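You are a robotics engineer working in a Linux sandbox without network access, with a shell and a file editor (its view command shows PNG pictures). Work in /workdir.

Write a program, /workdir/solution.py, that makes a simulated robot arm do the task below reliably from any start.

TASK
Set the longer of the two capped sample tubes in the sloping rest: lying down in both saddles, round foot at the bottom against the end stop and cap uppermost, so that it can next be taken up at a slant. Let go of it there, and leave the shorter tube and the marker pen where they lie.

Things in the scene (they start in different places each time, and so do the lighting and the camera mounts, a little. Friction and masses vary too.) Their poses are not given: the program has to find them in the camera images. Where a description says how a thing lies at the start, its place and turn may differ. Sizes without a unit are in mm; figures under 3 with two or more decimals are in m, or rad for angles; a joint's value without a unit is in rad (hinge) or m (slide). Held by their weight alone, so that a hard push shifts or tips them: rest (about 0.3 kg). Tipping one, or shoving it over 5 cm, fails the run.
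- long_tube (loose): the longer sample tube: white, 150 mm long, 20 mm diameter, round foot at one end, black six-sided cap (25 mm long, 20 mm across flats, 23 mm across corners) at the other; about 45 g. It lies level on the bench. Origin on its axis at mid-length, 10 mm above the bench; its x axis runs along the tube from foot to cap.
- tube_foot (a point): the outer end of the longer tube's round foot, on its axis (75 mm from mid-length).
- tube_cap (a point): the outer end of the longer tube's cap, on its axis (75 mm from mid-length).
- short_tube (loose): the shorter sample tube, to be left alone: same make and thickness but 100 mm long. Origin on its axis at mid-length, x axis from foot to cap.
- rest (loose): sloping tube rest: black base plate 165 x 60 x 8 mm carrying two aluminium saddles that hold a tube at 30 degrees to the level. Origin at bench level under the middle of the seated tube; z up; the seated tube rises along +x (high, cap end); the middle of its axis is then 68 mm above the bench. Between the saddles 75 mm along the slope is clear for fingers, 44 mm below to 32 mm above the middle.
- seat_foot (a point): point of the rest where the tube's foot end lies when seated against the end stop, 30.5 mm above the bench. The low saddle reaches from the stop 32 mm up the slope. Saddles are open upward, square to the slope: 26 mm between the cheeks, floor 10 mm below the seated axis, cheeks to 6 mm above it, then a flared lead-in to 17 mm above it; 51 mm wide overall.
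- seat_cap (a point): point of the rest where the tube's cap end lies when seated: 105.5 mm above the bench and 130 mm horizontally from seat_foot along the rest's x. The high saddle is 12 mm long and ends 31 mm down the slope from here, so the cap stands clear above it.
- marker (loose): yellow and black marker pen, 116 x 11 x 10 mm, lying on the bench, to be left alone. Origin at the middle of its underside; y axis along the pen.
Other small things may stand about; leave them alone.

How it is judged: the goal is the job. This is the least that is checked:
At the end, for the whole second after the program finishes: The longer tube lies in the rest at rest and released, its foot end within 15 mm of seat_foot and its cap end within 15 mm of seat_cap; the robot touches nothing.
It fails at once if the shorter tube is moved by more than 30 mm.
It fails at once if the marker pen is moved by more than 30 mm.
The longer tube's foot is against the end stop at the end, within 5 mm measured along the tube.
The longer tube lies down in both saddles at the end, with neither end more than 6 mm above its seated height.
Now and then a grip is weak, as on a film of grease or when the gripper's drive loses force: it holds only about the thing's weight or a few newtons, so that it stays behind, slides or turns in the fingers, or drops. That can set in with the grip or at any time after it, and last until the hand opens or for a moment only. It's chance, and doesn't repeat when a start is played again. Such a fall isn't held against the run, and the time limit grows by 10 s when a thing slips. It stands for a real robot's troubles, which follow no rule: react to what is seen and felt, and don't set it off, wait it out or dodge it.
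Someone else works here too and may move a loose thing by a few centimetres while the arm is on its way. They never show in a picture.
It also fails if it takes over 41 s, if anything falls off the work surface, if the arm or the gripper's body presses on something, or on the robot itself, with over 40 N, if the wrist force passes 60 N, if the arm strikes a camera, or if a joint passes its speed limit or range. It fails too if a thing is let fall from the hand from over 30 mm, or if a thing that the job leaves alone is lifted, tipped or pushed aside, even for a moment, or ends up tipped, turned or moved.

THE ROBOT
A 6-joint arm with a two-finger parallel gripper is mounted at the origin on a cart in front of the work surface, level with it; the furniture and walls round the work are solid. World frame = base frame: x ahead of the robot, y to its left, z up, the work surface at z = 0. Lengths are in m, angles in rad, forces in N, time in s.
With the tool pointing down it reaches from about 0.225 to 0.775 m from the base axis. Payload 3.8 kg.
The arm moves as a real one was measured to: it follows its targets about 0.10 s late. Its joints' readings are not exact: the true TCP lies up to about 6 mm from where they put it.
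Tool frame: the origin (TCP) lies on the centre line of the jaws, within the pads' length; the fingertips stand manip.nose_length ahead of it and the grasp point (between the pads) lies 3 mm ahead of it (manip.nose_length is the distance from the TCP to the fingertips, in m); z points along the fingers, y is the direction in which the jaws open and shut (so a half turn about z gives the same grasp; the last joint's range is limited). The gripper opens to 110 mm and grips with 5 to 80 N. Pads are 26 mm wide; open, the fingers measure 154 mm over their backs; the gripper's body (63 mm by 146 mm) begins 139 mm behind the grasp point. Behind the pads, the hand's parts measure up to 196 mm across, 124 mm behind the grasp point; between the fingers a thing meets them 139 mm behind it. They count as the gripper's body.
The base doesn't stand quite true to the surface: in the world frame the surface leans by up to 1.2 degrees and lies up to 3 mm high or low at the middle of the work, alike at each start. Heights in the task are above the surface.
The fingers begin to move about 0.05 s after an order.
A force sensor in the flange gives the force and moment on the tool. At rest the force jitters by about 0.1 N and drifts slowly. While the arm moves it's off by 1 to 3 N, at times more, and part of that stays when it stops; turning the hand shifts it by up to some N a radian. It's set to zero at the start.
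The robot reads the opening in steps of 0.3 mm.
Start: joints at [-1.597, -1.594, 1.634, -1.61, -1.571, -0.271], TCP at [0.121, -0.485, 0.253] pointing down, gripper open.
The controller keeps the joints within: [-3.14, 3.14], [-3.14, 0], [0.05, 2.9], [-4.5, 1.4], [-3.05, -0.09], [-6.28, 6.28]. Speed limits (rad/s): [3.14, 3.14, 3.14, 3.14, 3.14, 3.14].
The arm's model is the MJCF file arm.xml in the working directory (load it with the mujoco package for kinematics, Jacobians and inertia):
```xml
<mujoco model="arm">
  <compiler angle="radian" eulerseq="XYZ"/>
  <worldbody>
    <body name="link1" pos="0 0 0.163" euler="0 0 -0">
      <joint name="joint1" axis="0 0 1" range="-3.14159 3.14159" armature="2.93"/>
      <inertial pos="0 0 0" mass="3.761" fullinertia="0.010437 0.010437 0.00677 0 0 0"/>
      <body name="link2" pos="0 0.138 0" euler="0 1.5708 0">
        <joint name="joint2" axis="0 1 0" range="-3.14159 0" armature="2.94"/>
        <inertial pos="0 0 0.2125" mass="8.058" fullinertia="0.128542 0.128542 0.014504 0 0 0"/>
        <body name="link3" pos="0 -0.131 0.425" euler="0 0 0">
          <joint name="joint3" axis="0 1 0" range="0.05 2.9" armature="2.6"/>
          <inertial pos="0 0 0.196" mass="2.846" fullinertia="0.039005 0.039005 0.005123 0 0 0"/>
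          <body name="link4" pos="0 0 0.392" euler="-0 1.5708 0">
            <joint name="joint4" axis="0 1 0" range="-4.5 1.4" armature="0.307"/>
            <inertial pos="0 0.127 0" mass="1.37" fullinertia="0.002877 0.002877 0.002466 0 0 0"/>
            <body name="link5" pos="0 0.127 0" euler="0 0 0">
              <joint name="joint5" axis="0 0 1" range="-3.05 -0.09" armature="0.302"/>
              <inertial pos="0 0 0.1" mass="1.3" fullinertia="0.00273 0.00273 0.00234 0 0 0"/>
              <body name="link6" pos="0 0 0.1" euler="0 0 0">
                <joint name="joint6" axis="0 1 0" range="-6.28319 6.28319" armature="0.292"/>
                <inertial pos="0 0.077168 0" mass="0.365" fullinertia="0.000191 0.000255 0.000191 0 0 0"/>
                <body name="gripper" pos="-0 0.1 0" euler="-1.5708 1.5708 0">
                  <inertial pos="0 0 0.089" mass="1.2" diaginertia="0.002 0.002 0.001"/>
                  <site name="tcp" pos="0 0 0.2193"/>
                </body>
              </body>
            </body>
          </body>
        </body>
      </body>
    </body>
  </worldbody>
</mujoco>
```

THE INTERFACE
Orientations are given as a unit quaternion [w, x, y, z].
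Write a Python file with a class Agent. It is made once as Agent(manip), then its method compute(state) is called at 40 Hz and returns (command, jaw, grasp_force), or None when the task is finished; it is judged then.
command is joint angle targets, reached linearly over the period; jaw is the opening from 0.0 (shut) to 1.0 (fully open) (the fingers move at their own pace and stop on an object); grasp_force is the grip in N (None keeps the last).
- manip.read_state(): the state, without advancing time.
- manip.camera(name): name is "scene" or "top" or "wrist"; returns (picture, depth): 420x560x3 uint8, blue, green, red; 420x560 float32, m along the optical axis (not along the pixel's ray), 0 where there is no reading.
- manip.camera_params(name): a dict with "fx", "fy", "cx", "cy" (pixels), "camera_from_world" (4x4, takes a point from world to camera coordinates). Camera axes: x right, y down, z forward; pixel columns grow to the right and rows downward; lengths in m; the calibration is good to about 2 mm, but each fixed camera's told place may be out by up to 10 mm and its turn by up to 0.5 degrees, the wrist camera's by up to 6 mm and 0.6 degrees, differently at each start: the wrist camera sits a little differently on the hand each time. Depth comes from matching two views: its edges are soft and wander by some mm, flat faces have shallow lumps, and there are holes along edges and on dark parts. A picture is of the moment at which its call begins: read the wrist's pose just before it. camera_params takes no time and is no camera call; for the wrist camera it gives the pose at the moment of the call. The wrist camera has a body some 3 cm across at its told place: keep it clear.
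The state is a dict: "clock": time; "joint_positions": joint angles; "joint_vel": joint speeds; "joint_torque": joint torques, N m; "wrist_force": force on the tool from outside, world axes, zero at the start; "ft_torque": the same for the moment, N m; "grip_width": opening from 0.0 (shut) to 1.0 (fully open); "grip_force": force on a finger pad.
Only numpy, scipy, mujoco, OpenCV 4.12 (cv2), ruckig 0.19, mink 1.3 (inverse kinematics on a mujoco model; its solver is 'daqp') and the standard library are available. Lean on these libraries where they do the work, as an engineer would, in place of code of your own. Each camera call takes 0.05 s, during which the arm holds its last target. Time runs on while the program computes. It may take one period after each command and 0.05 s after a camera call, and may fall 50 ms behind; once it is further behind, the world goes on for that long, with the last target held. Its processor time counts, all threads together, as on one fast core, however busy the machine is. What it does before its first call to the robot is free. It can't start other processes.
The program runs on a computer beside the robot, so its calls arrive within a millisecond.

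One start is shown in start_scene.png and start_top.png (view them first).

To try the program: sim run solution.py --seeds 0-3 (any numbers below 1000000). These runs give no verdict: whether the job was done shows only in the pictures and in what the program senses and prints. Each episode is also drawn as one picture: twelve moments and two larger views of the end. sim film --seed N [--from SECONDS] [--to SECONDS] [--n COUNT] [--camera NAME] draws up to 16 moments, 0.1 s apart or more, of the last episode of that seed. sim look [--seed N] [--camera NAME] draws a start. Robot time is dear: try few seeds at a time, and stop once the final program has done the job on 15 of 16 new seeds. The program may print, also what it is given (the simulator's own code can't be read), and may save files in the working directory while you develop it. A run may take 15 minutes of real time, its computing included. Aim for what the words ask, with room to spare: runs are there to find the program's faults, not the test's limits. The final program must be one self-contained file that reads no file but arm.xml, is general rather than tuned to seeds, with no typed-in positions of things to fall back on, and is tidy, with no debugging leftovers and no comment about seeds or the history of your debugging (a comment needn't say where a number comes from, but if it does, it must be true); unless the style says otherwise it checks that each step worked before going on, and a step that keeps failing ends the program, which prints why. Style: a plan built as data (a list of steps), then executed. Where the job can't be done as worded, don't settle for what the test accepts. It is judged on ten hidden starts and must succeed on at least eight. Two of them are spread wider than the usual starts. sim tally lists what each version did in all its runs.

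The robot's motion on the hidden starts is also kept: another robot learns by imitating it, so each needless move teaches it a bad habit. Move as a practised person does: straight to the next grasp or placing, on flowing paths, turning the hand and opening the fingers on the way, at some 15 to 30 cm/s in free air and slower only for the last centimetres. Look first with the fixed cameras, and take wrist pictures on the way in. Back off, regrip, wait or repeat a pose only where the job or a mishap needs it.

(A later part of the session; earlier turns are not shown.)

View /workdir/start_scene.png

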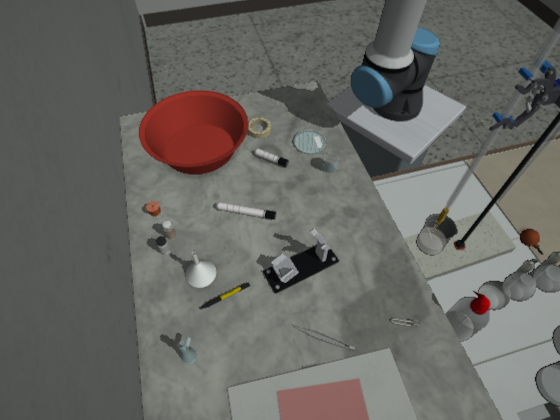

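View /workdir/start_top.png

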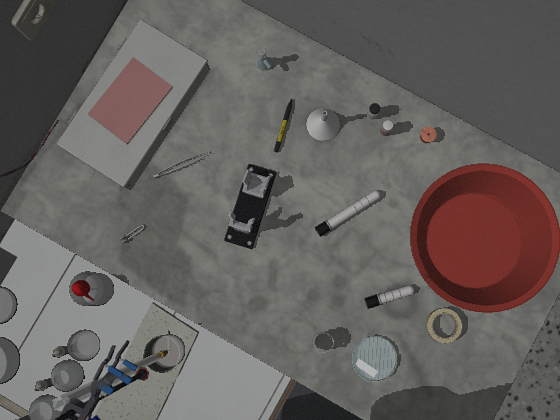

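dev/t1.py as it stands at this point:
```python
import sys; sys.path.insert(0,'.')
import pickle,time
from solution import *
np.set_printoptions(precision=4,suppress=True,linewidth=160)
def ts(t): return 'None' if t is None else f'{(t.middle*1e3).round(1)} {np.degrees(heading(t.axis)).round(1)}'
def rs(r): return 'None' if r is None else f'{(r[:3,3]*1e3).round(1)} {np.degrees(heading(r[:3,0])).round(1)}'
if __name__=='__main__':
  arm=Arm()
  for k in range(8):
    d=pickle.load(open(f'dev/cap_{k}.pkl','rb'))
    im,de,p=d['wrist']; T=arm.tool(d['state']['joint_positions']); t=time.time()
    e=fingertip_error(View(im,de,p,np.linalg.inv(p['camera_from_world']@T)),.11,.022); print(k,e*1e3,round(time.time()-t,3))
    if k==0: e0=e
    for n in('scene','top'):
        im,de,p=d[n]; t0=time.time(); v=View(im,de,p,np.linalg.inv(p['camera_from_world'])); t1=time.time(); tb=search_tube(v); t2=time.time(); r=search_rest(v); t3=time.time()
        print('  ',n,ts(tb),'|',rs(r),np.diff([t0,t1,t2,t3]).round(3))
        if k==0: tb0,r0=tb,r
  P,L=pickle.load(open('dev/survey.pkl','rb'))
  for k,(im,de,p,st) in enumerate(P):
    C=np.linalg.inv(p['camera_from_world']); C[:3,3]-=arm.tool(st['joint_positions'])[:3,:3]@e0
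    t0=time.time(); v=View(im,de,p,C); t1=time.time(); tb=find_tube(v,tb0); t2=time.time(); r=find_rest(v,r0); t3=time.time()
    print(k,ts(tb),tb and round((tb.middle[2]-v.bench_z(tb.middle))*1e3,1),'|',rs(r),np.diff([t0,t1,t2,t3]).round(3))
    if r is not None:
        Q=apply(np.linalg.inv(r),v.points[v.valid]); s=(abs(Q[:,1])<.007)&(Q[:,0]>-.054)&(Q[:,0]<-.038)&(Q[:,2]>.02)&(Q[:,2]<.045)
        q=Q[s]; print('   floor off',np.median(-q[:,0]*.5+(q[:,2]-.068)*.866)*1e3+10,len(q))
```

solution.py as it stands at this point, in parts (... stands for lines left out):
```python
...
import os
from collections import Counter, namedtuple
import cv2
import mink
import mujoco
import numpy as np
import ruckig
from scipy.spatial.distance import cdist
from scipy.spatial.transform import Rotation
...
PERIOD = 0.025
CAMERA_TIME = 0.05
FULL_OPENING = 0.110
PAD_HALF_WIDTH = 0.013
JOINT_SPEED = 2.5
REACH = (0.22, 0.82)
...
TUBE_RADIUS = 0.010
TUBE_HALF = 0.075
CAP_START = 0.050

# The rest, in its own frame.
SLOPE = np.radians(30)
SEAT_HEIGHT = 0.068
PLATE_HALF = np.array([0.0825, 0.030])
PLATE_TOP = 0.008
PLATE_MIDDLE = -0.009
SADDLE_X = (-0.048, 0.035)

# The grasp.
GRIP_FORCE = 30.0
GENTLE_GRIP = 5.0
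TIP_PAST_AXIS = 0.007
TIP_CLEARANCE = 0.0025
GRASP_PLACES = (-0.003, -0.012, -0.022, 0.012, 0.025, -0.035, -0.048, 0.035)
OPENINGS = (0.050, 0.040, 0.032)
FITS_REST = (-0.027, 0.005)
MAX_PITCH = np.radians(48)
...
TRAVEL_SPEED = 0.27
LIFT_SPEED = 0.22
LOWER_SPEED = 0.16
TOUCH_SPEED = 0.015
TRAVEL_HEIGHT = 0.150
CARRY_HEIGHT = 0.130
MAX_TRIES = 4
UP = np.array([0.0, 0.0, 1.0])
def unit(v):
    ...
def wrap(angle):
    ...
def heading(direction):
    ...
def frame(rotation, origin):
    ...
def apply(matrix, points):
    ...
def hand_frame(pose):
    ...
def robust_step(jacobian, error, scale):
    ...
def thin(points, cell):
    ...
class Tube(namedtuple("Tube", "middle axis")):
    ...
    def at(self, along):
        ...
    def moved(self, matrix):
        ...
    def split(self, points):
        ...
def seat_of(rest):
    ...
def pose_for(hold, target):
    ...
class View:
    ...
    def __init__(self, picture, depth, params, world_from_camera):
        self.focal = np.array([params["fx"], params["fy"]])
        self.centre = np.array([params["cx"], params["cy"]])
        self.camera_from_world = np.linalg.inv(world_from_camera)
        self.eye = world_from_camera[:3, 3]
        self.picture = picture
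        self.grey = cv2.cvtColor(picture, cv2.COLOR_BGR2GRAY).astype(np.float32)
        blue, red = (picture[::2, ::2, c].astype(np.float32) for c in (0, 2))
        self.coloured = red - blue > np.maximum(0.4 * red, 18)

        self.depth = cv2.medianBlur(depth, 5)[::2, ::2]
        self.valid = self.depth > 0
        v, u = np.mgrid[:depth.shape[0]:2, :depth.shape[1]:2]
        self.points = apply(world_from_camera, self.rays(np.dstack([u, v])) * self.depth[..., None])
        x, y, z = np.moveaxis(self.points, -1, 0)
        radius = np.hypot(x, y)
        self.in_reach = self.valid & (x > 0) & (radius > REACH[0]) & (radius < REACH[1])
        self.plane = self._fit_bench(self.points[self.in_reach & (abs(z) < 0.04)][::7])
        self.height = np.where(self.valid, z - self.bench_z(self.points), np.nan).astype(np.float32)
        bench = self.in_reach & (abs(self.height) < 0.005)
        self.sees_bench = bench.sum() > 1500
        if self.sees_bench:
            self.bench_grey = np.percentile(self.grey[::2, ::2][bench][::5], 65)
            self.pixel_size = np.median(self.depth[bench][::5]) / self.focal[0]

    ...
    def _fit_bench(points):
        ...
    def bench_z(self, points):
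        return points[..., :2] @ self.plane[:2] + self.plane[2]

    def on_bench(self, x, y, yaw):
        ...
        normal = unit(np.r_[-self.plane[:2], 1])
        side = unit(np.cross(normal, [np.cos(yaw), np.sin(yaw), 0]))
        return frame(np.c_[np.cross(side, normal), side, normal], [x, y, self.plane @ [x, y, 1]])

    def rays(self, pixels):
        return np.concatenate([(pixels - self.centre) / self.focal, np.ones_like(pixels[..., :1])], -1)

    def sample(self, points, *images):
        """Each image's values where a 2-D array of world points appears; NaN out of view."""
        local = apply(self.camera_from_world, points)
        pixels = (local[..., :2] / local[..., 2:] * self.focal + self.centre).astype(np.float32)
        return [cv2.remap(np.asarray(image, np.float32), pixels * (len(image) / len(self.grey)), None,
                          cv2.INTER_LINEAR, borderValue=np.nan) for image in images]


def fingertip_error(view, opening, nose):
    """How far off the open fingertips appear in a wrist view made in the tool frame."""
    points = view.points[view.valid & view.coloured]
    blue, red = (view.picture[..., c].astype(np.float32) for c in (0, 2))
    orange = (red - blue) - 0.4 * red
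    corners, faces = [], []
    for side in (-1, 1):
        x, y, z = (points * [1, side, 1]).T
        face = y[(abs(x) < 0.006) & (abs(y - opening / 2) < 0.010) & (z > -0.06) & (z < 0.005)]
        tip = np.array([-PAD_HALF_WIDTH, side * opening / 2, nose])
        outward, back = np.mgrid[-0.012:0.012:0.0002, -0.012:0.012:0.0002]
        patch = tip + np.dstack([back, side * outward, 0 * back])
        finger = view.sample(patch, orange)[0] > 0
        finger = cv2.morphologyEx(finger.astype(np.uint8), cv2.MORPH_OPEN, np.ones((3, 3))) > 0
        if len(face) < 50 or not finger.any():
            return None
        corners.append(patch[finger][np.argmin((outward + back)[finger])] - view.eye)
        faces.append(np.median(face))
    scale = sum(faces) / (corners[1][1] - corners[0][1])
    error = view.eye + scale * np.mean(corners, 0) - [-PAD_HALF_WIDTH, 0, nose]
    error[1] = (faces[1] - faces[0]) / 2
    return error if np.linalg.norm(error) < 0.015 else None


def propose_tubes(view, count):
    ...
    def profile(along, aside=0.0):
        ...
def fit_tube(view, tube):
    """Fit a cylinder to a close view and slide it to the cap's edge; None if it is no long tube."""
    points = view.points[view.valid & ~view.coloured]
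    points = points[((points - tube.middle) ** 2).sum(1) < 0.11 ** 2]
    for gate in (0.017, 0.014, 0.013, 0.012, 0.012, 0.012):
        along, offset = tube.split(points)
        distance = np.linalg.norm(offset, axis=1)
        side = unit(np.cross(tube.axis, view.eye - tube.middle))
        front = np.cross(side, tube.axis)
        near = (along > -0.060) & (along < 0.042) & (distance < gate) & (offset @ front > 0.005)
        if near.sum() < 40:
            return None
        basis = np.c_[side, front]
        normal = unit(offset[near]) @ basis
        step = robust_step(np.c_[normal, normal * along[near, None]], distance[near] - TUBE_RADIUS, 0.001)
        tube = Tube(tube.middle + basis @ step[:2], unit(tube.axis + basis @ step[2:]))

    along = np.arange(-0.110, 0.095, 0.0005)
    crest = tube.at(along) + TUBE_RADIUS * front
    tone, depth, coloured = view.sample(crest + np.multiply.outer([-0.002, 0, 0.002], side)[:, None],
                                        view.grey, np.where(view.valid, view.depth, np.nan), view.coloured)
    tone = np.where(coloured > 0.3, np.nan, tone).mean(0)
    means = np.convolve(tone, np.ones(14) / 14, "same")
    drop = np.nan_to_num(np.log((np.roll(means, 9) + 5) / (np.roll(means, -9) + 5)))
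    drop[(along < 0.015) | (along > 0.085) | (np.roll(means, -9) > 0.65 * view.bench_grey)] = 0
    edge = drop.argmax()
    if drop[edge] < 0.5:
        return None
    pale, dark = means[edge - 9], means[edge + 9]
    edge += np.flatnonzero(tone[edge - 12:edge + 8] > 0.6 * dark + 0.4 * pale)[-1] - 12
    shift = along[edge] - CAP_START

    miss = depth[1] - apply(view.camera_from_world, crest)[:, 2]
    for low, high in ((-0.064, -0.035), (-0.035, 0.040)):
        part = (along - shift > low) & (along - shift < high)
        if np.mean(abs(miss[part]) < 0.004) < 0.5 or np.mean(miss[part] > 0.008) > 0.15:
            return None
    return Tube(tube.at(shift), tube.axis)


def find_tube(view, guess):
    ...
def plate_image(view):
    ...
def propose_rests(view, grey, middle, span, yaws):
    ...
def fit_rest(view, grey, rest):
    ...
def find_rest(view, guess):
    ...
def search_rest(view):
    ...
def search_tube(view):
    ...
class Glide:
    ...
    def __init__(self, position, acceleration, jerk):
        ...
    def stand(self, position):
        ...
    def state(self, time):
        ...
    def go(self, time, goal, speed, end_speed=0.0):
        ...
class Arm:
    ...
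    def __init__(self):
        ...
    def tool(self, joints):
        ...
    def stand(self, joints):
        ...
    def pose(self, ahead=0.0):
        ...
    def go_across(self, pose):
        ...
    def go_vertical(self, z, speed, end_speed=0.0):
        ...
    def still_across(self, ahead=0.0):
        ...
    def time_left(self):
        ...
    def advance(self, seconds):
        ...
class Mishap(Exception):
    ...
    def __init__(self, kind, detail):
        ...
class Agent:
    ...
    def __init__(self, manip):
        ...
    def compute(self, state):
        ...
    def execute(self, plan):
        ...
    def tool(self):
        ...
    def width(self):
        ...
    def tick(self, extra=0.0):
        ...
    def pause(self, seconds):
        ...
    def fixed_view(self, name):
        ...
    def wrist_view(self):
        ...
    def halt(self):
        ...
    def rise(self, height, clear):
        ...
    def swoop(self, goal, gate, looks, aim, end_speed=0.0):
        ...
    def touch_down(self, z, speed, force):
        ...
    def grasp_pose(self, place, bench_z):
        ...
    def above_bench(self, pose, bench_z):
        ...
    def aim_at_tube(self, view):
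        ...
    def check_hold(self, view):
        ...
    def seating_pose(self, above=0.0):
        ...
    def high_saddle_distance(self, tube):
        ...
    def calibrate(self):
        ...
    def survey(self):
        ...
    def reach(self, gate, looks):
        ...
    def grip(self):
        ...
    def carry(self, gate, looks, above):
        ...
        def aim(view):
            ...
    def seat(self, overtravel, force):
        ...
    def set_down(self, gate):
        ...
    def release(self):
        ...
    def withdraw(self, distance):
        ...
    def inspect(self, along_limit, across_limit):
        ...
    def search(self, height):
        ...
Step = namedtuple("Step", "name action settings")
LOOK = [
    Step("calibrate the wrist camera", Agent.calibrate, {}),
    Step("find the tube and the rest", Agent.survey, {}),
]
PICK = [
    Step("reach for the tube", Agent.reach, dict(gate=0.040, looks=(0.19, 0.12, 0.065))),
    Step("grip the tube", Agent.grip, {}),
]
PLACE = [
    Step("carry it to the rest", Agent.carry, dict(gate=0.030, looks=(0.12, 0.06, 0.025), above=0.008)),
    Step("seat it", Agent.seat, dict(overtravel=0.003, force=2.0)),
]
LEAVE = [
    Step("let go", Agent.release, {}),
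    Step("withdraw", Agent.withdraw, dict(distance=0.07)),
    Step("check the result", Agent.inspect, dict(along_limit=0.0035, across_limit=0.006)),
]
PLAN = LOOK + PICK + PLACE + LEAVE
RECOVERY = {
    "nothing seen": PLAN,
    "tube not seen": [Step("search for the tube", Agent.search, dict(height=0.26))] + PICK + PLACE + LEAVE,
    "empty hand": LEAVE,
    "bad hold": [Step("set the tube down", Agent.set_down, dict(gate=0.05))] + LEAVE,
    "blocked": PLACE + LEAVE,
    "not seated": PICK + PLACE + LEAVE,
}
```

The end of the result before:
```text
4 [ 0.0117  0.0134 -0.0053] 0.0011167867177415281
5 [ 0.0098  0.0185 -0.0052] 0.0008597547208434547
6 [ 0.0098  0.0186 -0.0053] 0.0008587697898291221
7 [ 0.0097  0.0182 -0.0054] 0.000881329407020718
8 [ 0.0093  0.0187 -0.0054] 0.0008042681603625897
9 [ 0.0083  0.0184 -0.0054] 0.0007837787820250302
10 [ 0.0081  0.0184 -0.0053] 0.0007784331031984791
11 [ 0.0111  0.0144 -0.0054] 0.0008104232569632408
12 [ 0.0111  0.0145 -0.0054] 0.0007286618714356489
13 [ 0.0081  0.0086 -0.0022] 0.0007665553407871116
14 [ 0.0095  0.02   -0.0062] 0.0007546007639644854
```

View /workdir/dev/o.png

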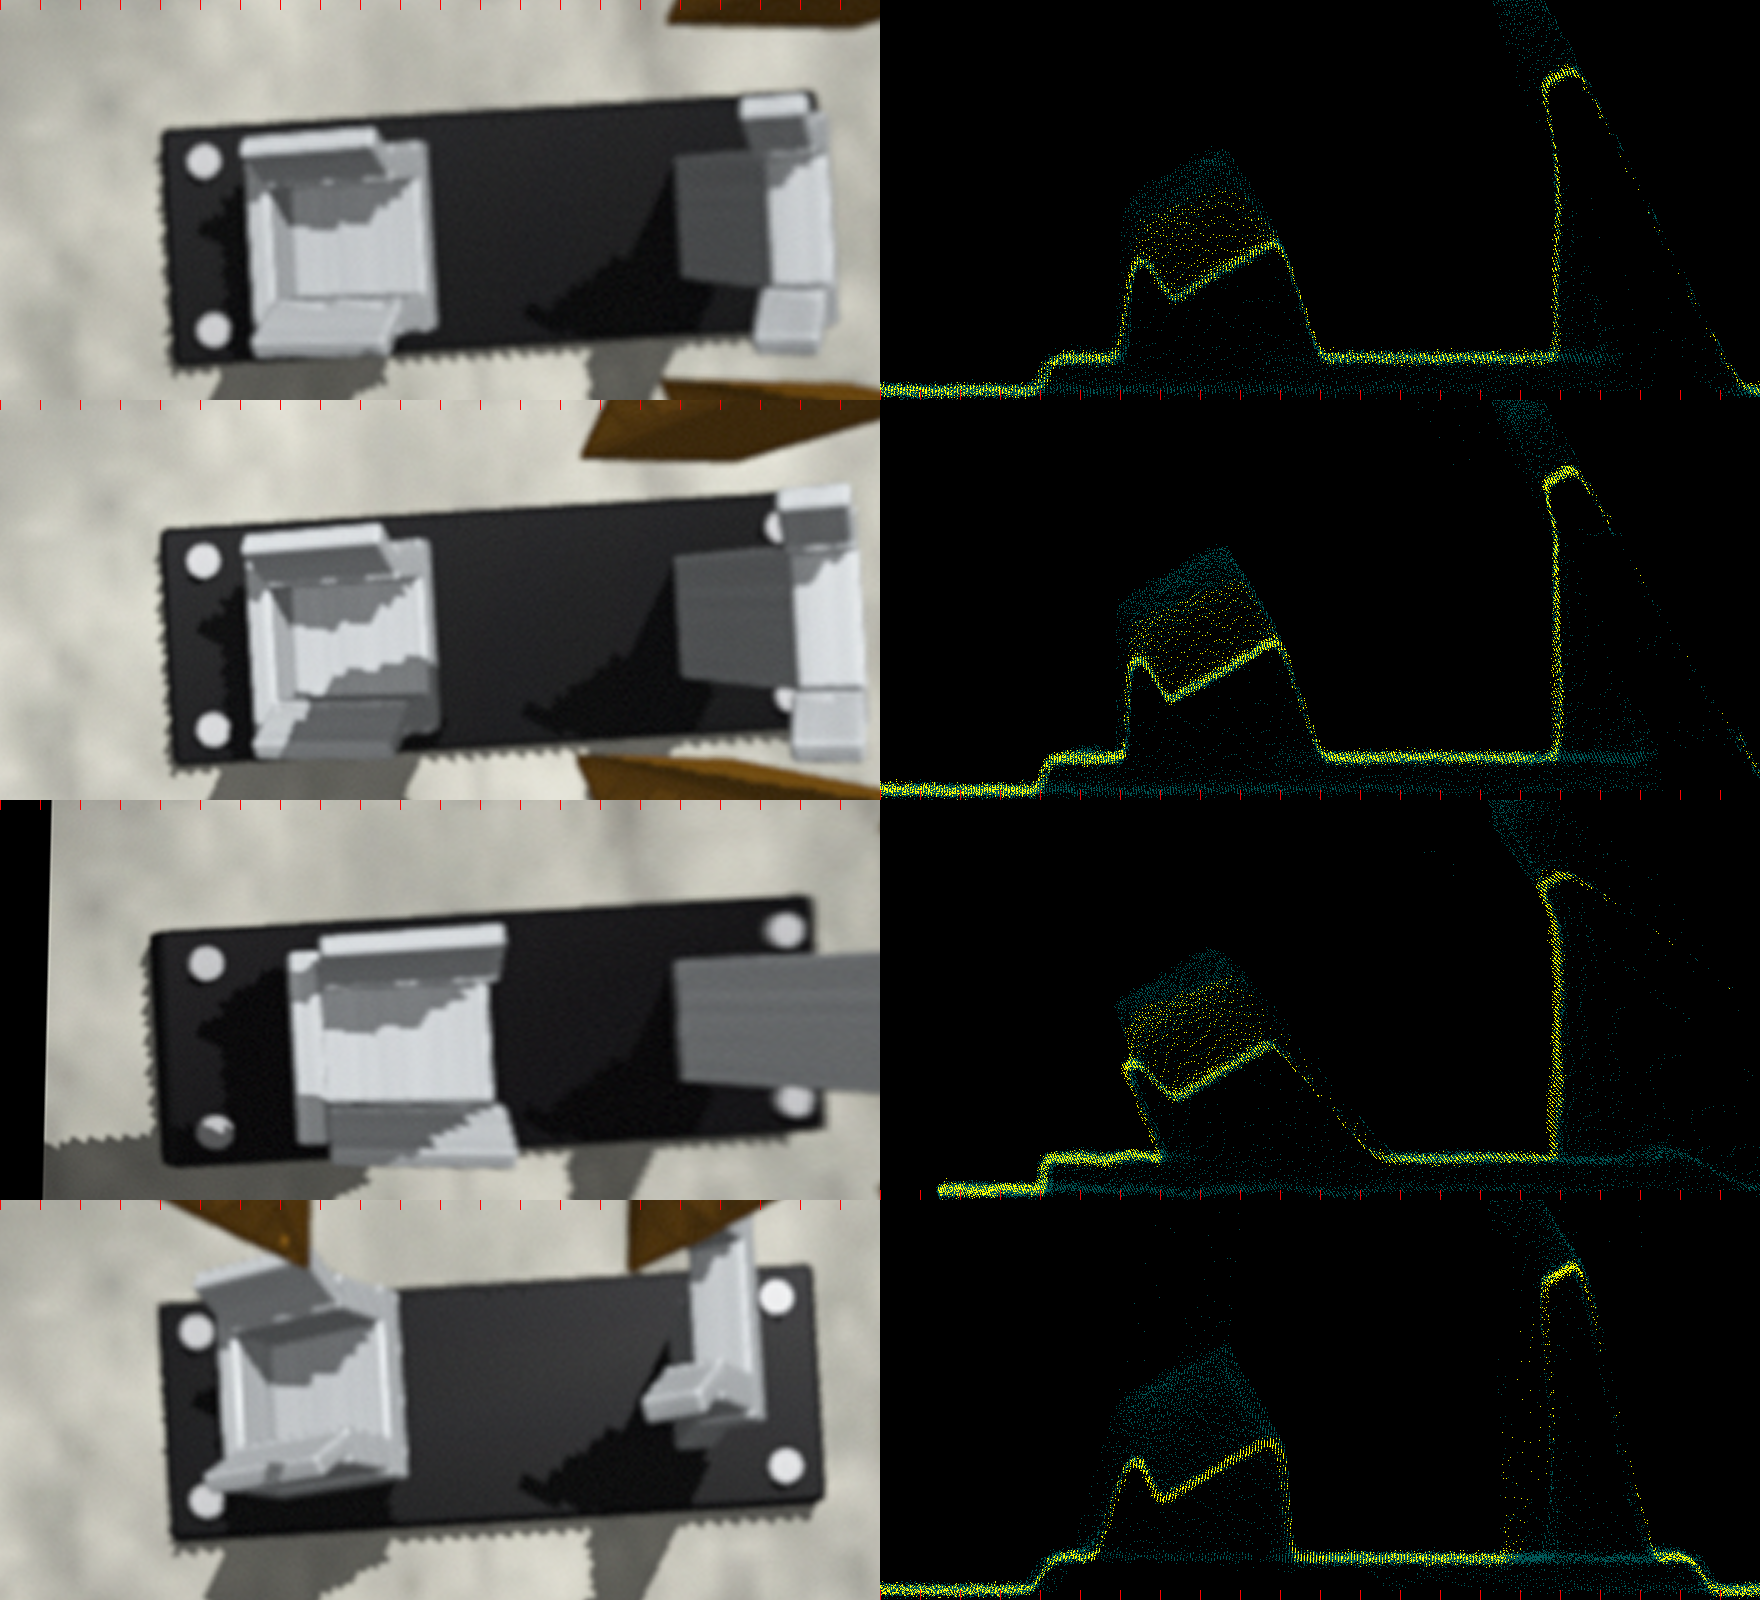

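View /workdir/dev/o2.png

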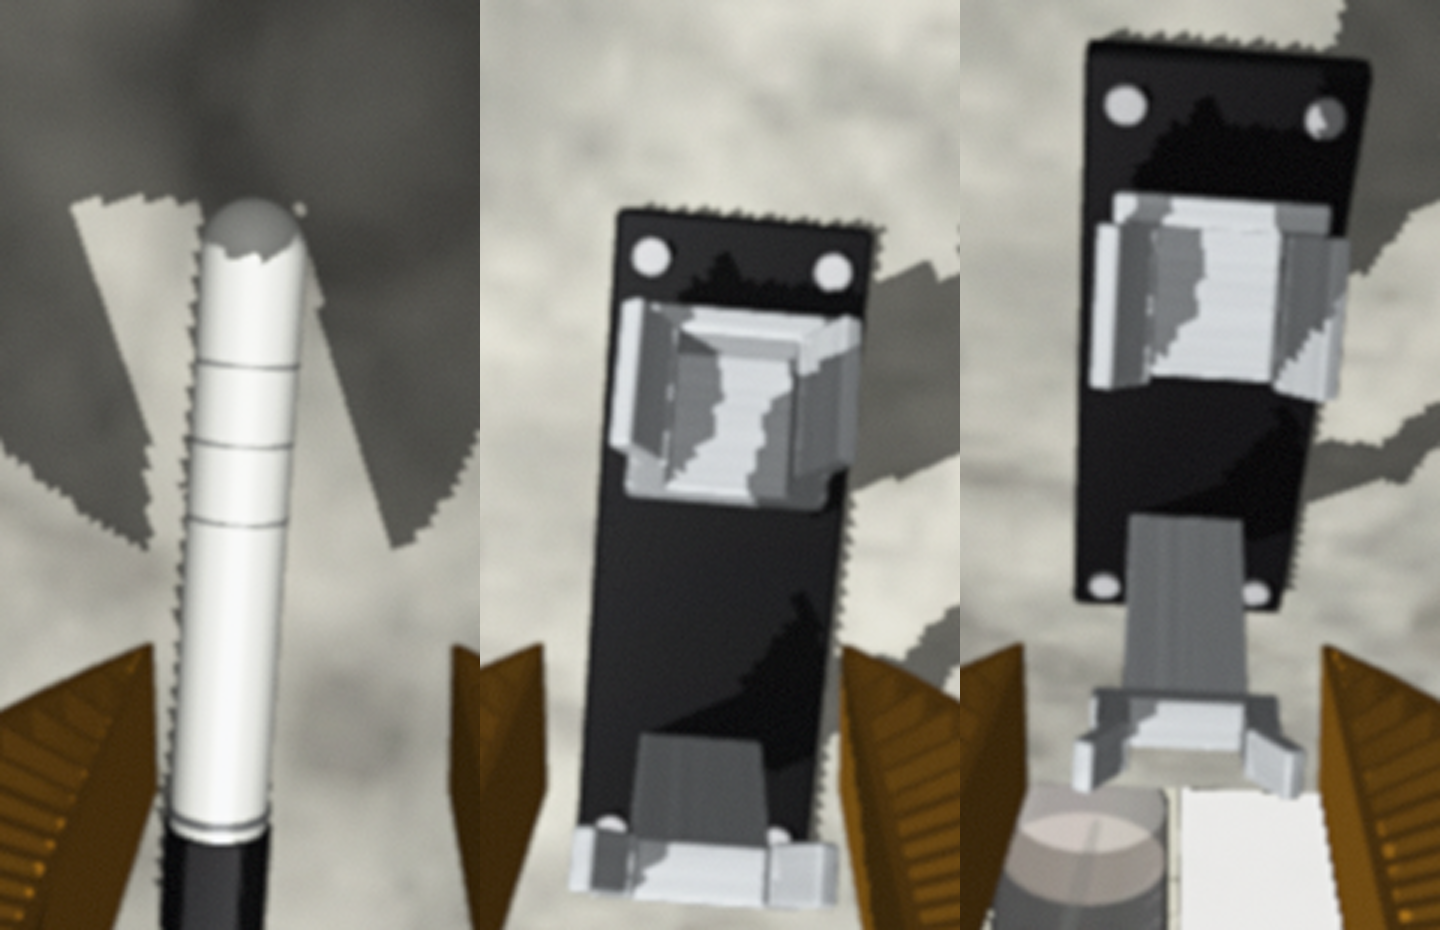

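```bash
cd /workdir; python - <<'E'
s=open('solution.py').read()
a=s.index('    blue, red = (view.picture[..., c]'); b=s.index('    scale = sum(faces)')
s=s[:a]+'''    orange = view.picture[..., 2].astype(np.float32) - view.picture[..., 0]
    outward, back = np.mgrid[-0.012:0.012:0.0001, -0.012:0.018:0.0002]
    corners, faces = [], []
    for side in (-1, 1):
        x, y, z = (points * [1, side, 1]).T
        face = y[(abs(x) < 0.006) & (abs(y - opening / 2) < 0.010) & (z > -0.06) & (z < 0.005)]
        patch = np.dstack([back - PAD_HALF_WIDTH, side * (outward + opening / 2), 0 * back + nose])
        tone = view.sample(patch, orange)[0]
        finger = tone > (np.median(tone[:20]) + np.median(tone[-20:, -20:])) / 2
        finger = cv2.morphologyEx(finger.astype(np.uint8), cv2.MORPH_OPEN, np.ones((7, 5))) > 0
        if len(face) < 50 or not finger.any():
            return None
        front = finger.any(0).argmax()
        edge = int(np.median(finger[:, front:front + 50].argmax(0)))
        corners.append(patch[edge, front] - view.eye)
        faces.append(np.median(face))
'''+s[b:]
s=s.replace("PLATE_MIDDLE = -0.009","PLATE_MIDDLE = -0.008")
s=s.replace('''        v, u = np.mgrid[:depth.shape[0]:2, :depth.shape[1]:2]
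        self.points = apply(world_from_camera, self.rays(np.dstack([u, v])) * self.depth[..., None])
''','''        u, v = ((np.arange(0, size, 2) - self.centre[i]) / self.focal[i] for i, size in enumerate(depth.shape[::-1]))
        local = np.stack([u * self.depth, v[:, None] * self.depth, self.depth], -1, dtype=np.float32)
        self.points = cv2.transform(local, world_from_camera[:3])
''')
a=s.index('    def rays('); b=s.index('    def sample(')
s=s[:a]+s[b:]
s=s.replace("return points[..., :2] @ self.plane[:2] + self.plane[2]","return points[..., 0] * self.plane[0] + points[..., 1] * self.plane[1] + self.plane[2]")
s=s.replace("(abs(z) < 0.04)][::7]","(abs(z) < 0.04)][::13]")
s=s.replace('''    points = view.points[view.valid & ~view.coloured]
    points = points[((points - tube.middle) ** 2).sum(1) < 0.11 ** 2]
''','''    points = view.points[(view.height > 0.006) & ~view.coloured]
    along, offset = tube.split(points)
    points = points[(abs(along) < TUBE_HALF) & (np.linalg.norm(offset, axis=1) < 0.035)]
''')
s=s.replace("        self.sees_bench = bench.sum() > 1500\n","        self.sees_bench = bench.sum() > 1500\n")
open('solution.py','w').write(s)
E
sed -i 's/        if k==0: tb0,r0=tb,r/        if k==0: tb0,r0=tb,r/; s/    if r is not None:/    if tb: tb0=tb\n    if r is not None and k>10:/' dev/t1.py
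OMP_NUM_THREADS=1 python dev/t1.py | grep -v -e scene -e top
cat > dev/reach.py <<'E'
import sys; sys.path.insert(0,'.')
from solution import *
for x,y in ((.55,.2),(.6,.2),(.63,.22),(.66,.24),(.68,.25),(.42,.15)):
  for z in (.078,.13,.16):
    a=Arm(); a.stand(np.array([0,-1.3,1.6,-1.87,-1.57,0.])); a.go_across(np.array([x,y,z,2.9,.52])); a.go_vertical(z,.2)
    for i in range(200): q=a.advance(.025)
    print(x,y,z,q.round(2),np.linalg.norm(a.tool(q)[:3,3]-[x,y,z]).round(4))
E
python dev/reach.py
```

```text
0 [ 3.5669 -2.0935 -2.5182] 0.03
1 [ 0.2297  2.9095 -9.4227] 0.021
2 [-0.4256 -1.3406 -4.8292] 0.023
3 [ 2.591  -2.6828 -4.8767] 0.024
4 [-1.527  -1.2028  2.5718] 0.024
5 [-5.1259 -2.4251 -0.4364] 0.014
6 [-0.346  -2.8968 -7.6328] 0.015
7 [ 0.3032  0.3904 -4.6914] 0.02
0 None None | None [0.009 0.004 0.02 ]
1 None None | None [0.009 0.004 0.018]
2 None None | None [0.009 0.004 0.017]
3 [457.3 -50.   -0. ] [66.4  1.2] 8.5 | None [0.009 0.017 0.02 ]
4 [471.9 -57.4  -0.3] [65.4  1.2] 9.5 | None [0.014 0.032 0.015]
5 [470.4 -57.9  -0.4] [66.1  1.2] 9.6 | [534.3 183.6  -4.8] [148.8   0.1] [0.01  0.01  0.017]
6 [470.7 -58.   -0.3] [65.4  1.5] 9.7 | [534.2 183.6  -4.8] [148.7   0.1] [0.009 0.011 0.019]
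7 [470.2 -57.7  -0.4] [66.   1.3] 9.7 | [534.1 183.5  -4.9] [148.7   0.1] [0.009 0.011 0.019]
8 [470.4 -58.4  -0.3] [66.2  1.4] 9.8 | None [0.009 0.011 0.013]
9 [470.7 -58.5  -0.1] [66.1  1.3] 9.9 | None [0.009 0.013 0.013]
10 [470.7 -58.6  -0.1] [66.5  1.4] 9.9 | None [0.009 0.013 0.013]
11 None None | [529.5 182.4  -5.7] [148.7  -0.1] [0.009 0.019 0.017]
   floor off 0.1453042319139577 93
12 None None | [529.8 182.5  -5.7] [148.8  -0.1] [0.01  0.027 0.021]
   floor off -0.16784449871256335 136
13 None None | [527.4 182.8  -4.8] [148.9  -0.1] [0.01  0.032 0.018]
   floor off 0.2678007831143905 156
14 None None | [529.8 183.6  -5.7] [149.    0.1] [0.009 0.022 0.022]
   floor off 0.6714098520838583 93
0.55 0.2 0.078 [ 0.04 -0.96  1.23 -1.34 -1.43  0.25] 0.0
0.55 0.2 0.13 [ 0.04 -0.98  1.14 -1.23 -1.43  0.25] 0.0
0.55 0.2 0.16 [ 0.04 -0.99  1.08 -1.15 -1.43  0.25] 0.0
0.6 0.2 0.078 [ 0.04 -0.83  1.02 -1.26 -1.43  0.24] 0.0
0.6 0.2 0.13 [ 0.04 -0.85  0.92 -1.14 -1.43  0.24] 0.0
0.6 0.2 0.16 [ 0.04 -0.85  0.85 -1.06 -1.43  0.24] 0.0
0.63 0.22 0.078 [ 0.06 -0.73  0.84 -1.18 -1.42  0.26] 0.0
0.63 0.22 0.13 [ 0.06 -0.74  0.73 -1.06 -1.42  0.26] 0.0
0.63 0.22 0.16 [ 0.06 -0.73  0.64 -0.97 -1.42  0.26] 0.0
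0.66 0.24 0.078 [ 0.08 -0.61  0.62 -1.08 -1.41  0.28] 0.0
0.66 0.24 0.13 [ 0.08 -0.6   0.46 -0.94 -1.41  0.28] 0.0
0.66 0.24 0.16 [ 0.08 -0.56  0.31 -0.83 -1.41  0.28] 0.0
0.68 0.25 0.078 [ 0.09 -0.51  0.42 -0.99 -1.41  0.29] 0.0
0.68 0.25 0.13 [ 0.09 -0.41  0.1  -0.76 -1.41  0.29] 0.0
0.68 0.25 0.16 [ 0.09 -0.43  0.05 -0.71 -1.4   0.29] 0.0054
0.42 0.15 0.078 [-0.04 -1.27  1.7  -1.49 -1.47  0.18] 0.0
0.42 0.15 0.13 [-0.04 -1.31  1.62 -1.37 -1.47  0.18] 0.0
0.42 0.15 0.16 [-0.04 -1.33  1.56 -1.29 -1.47  0.18] 0.0
```

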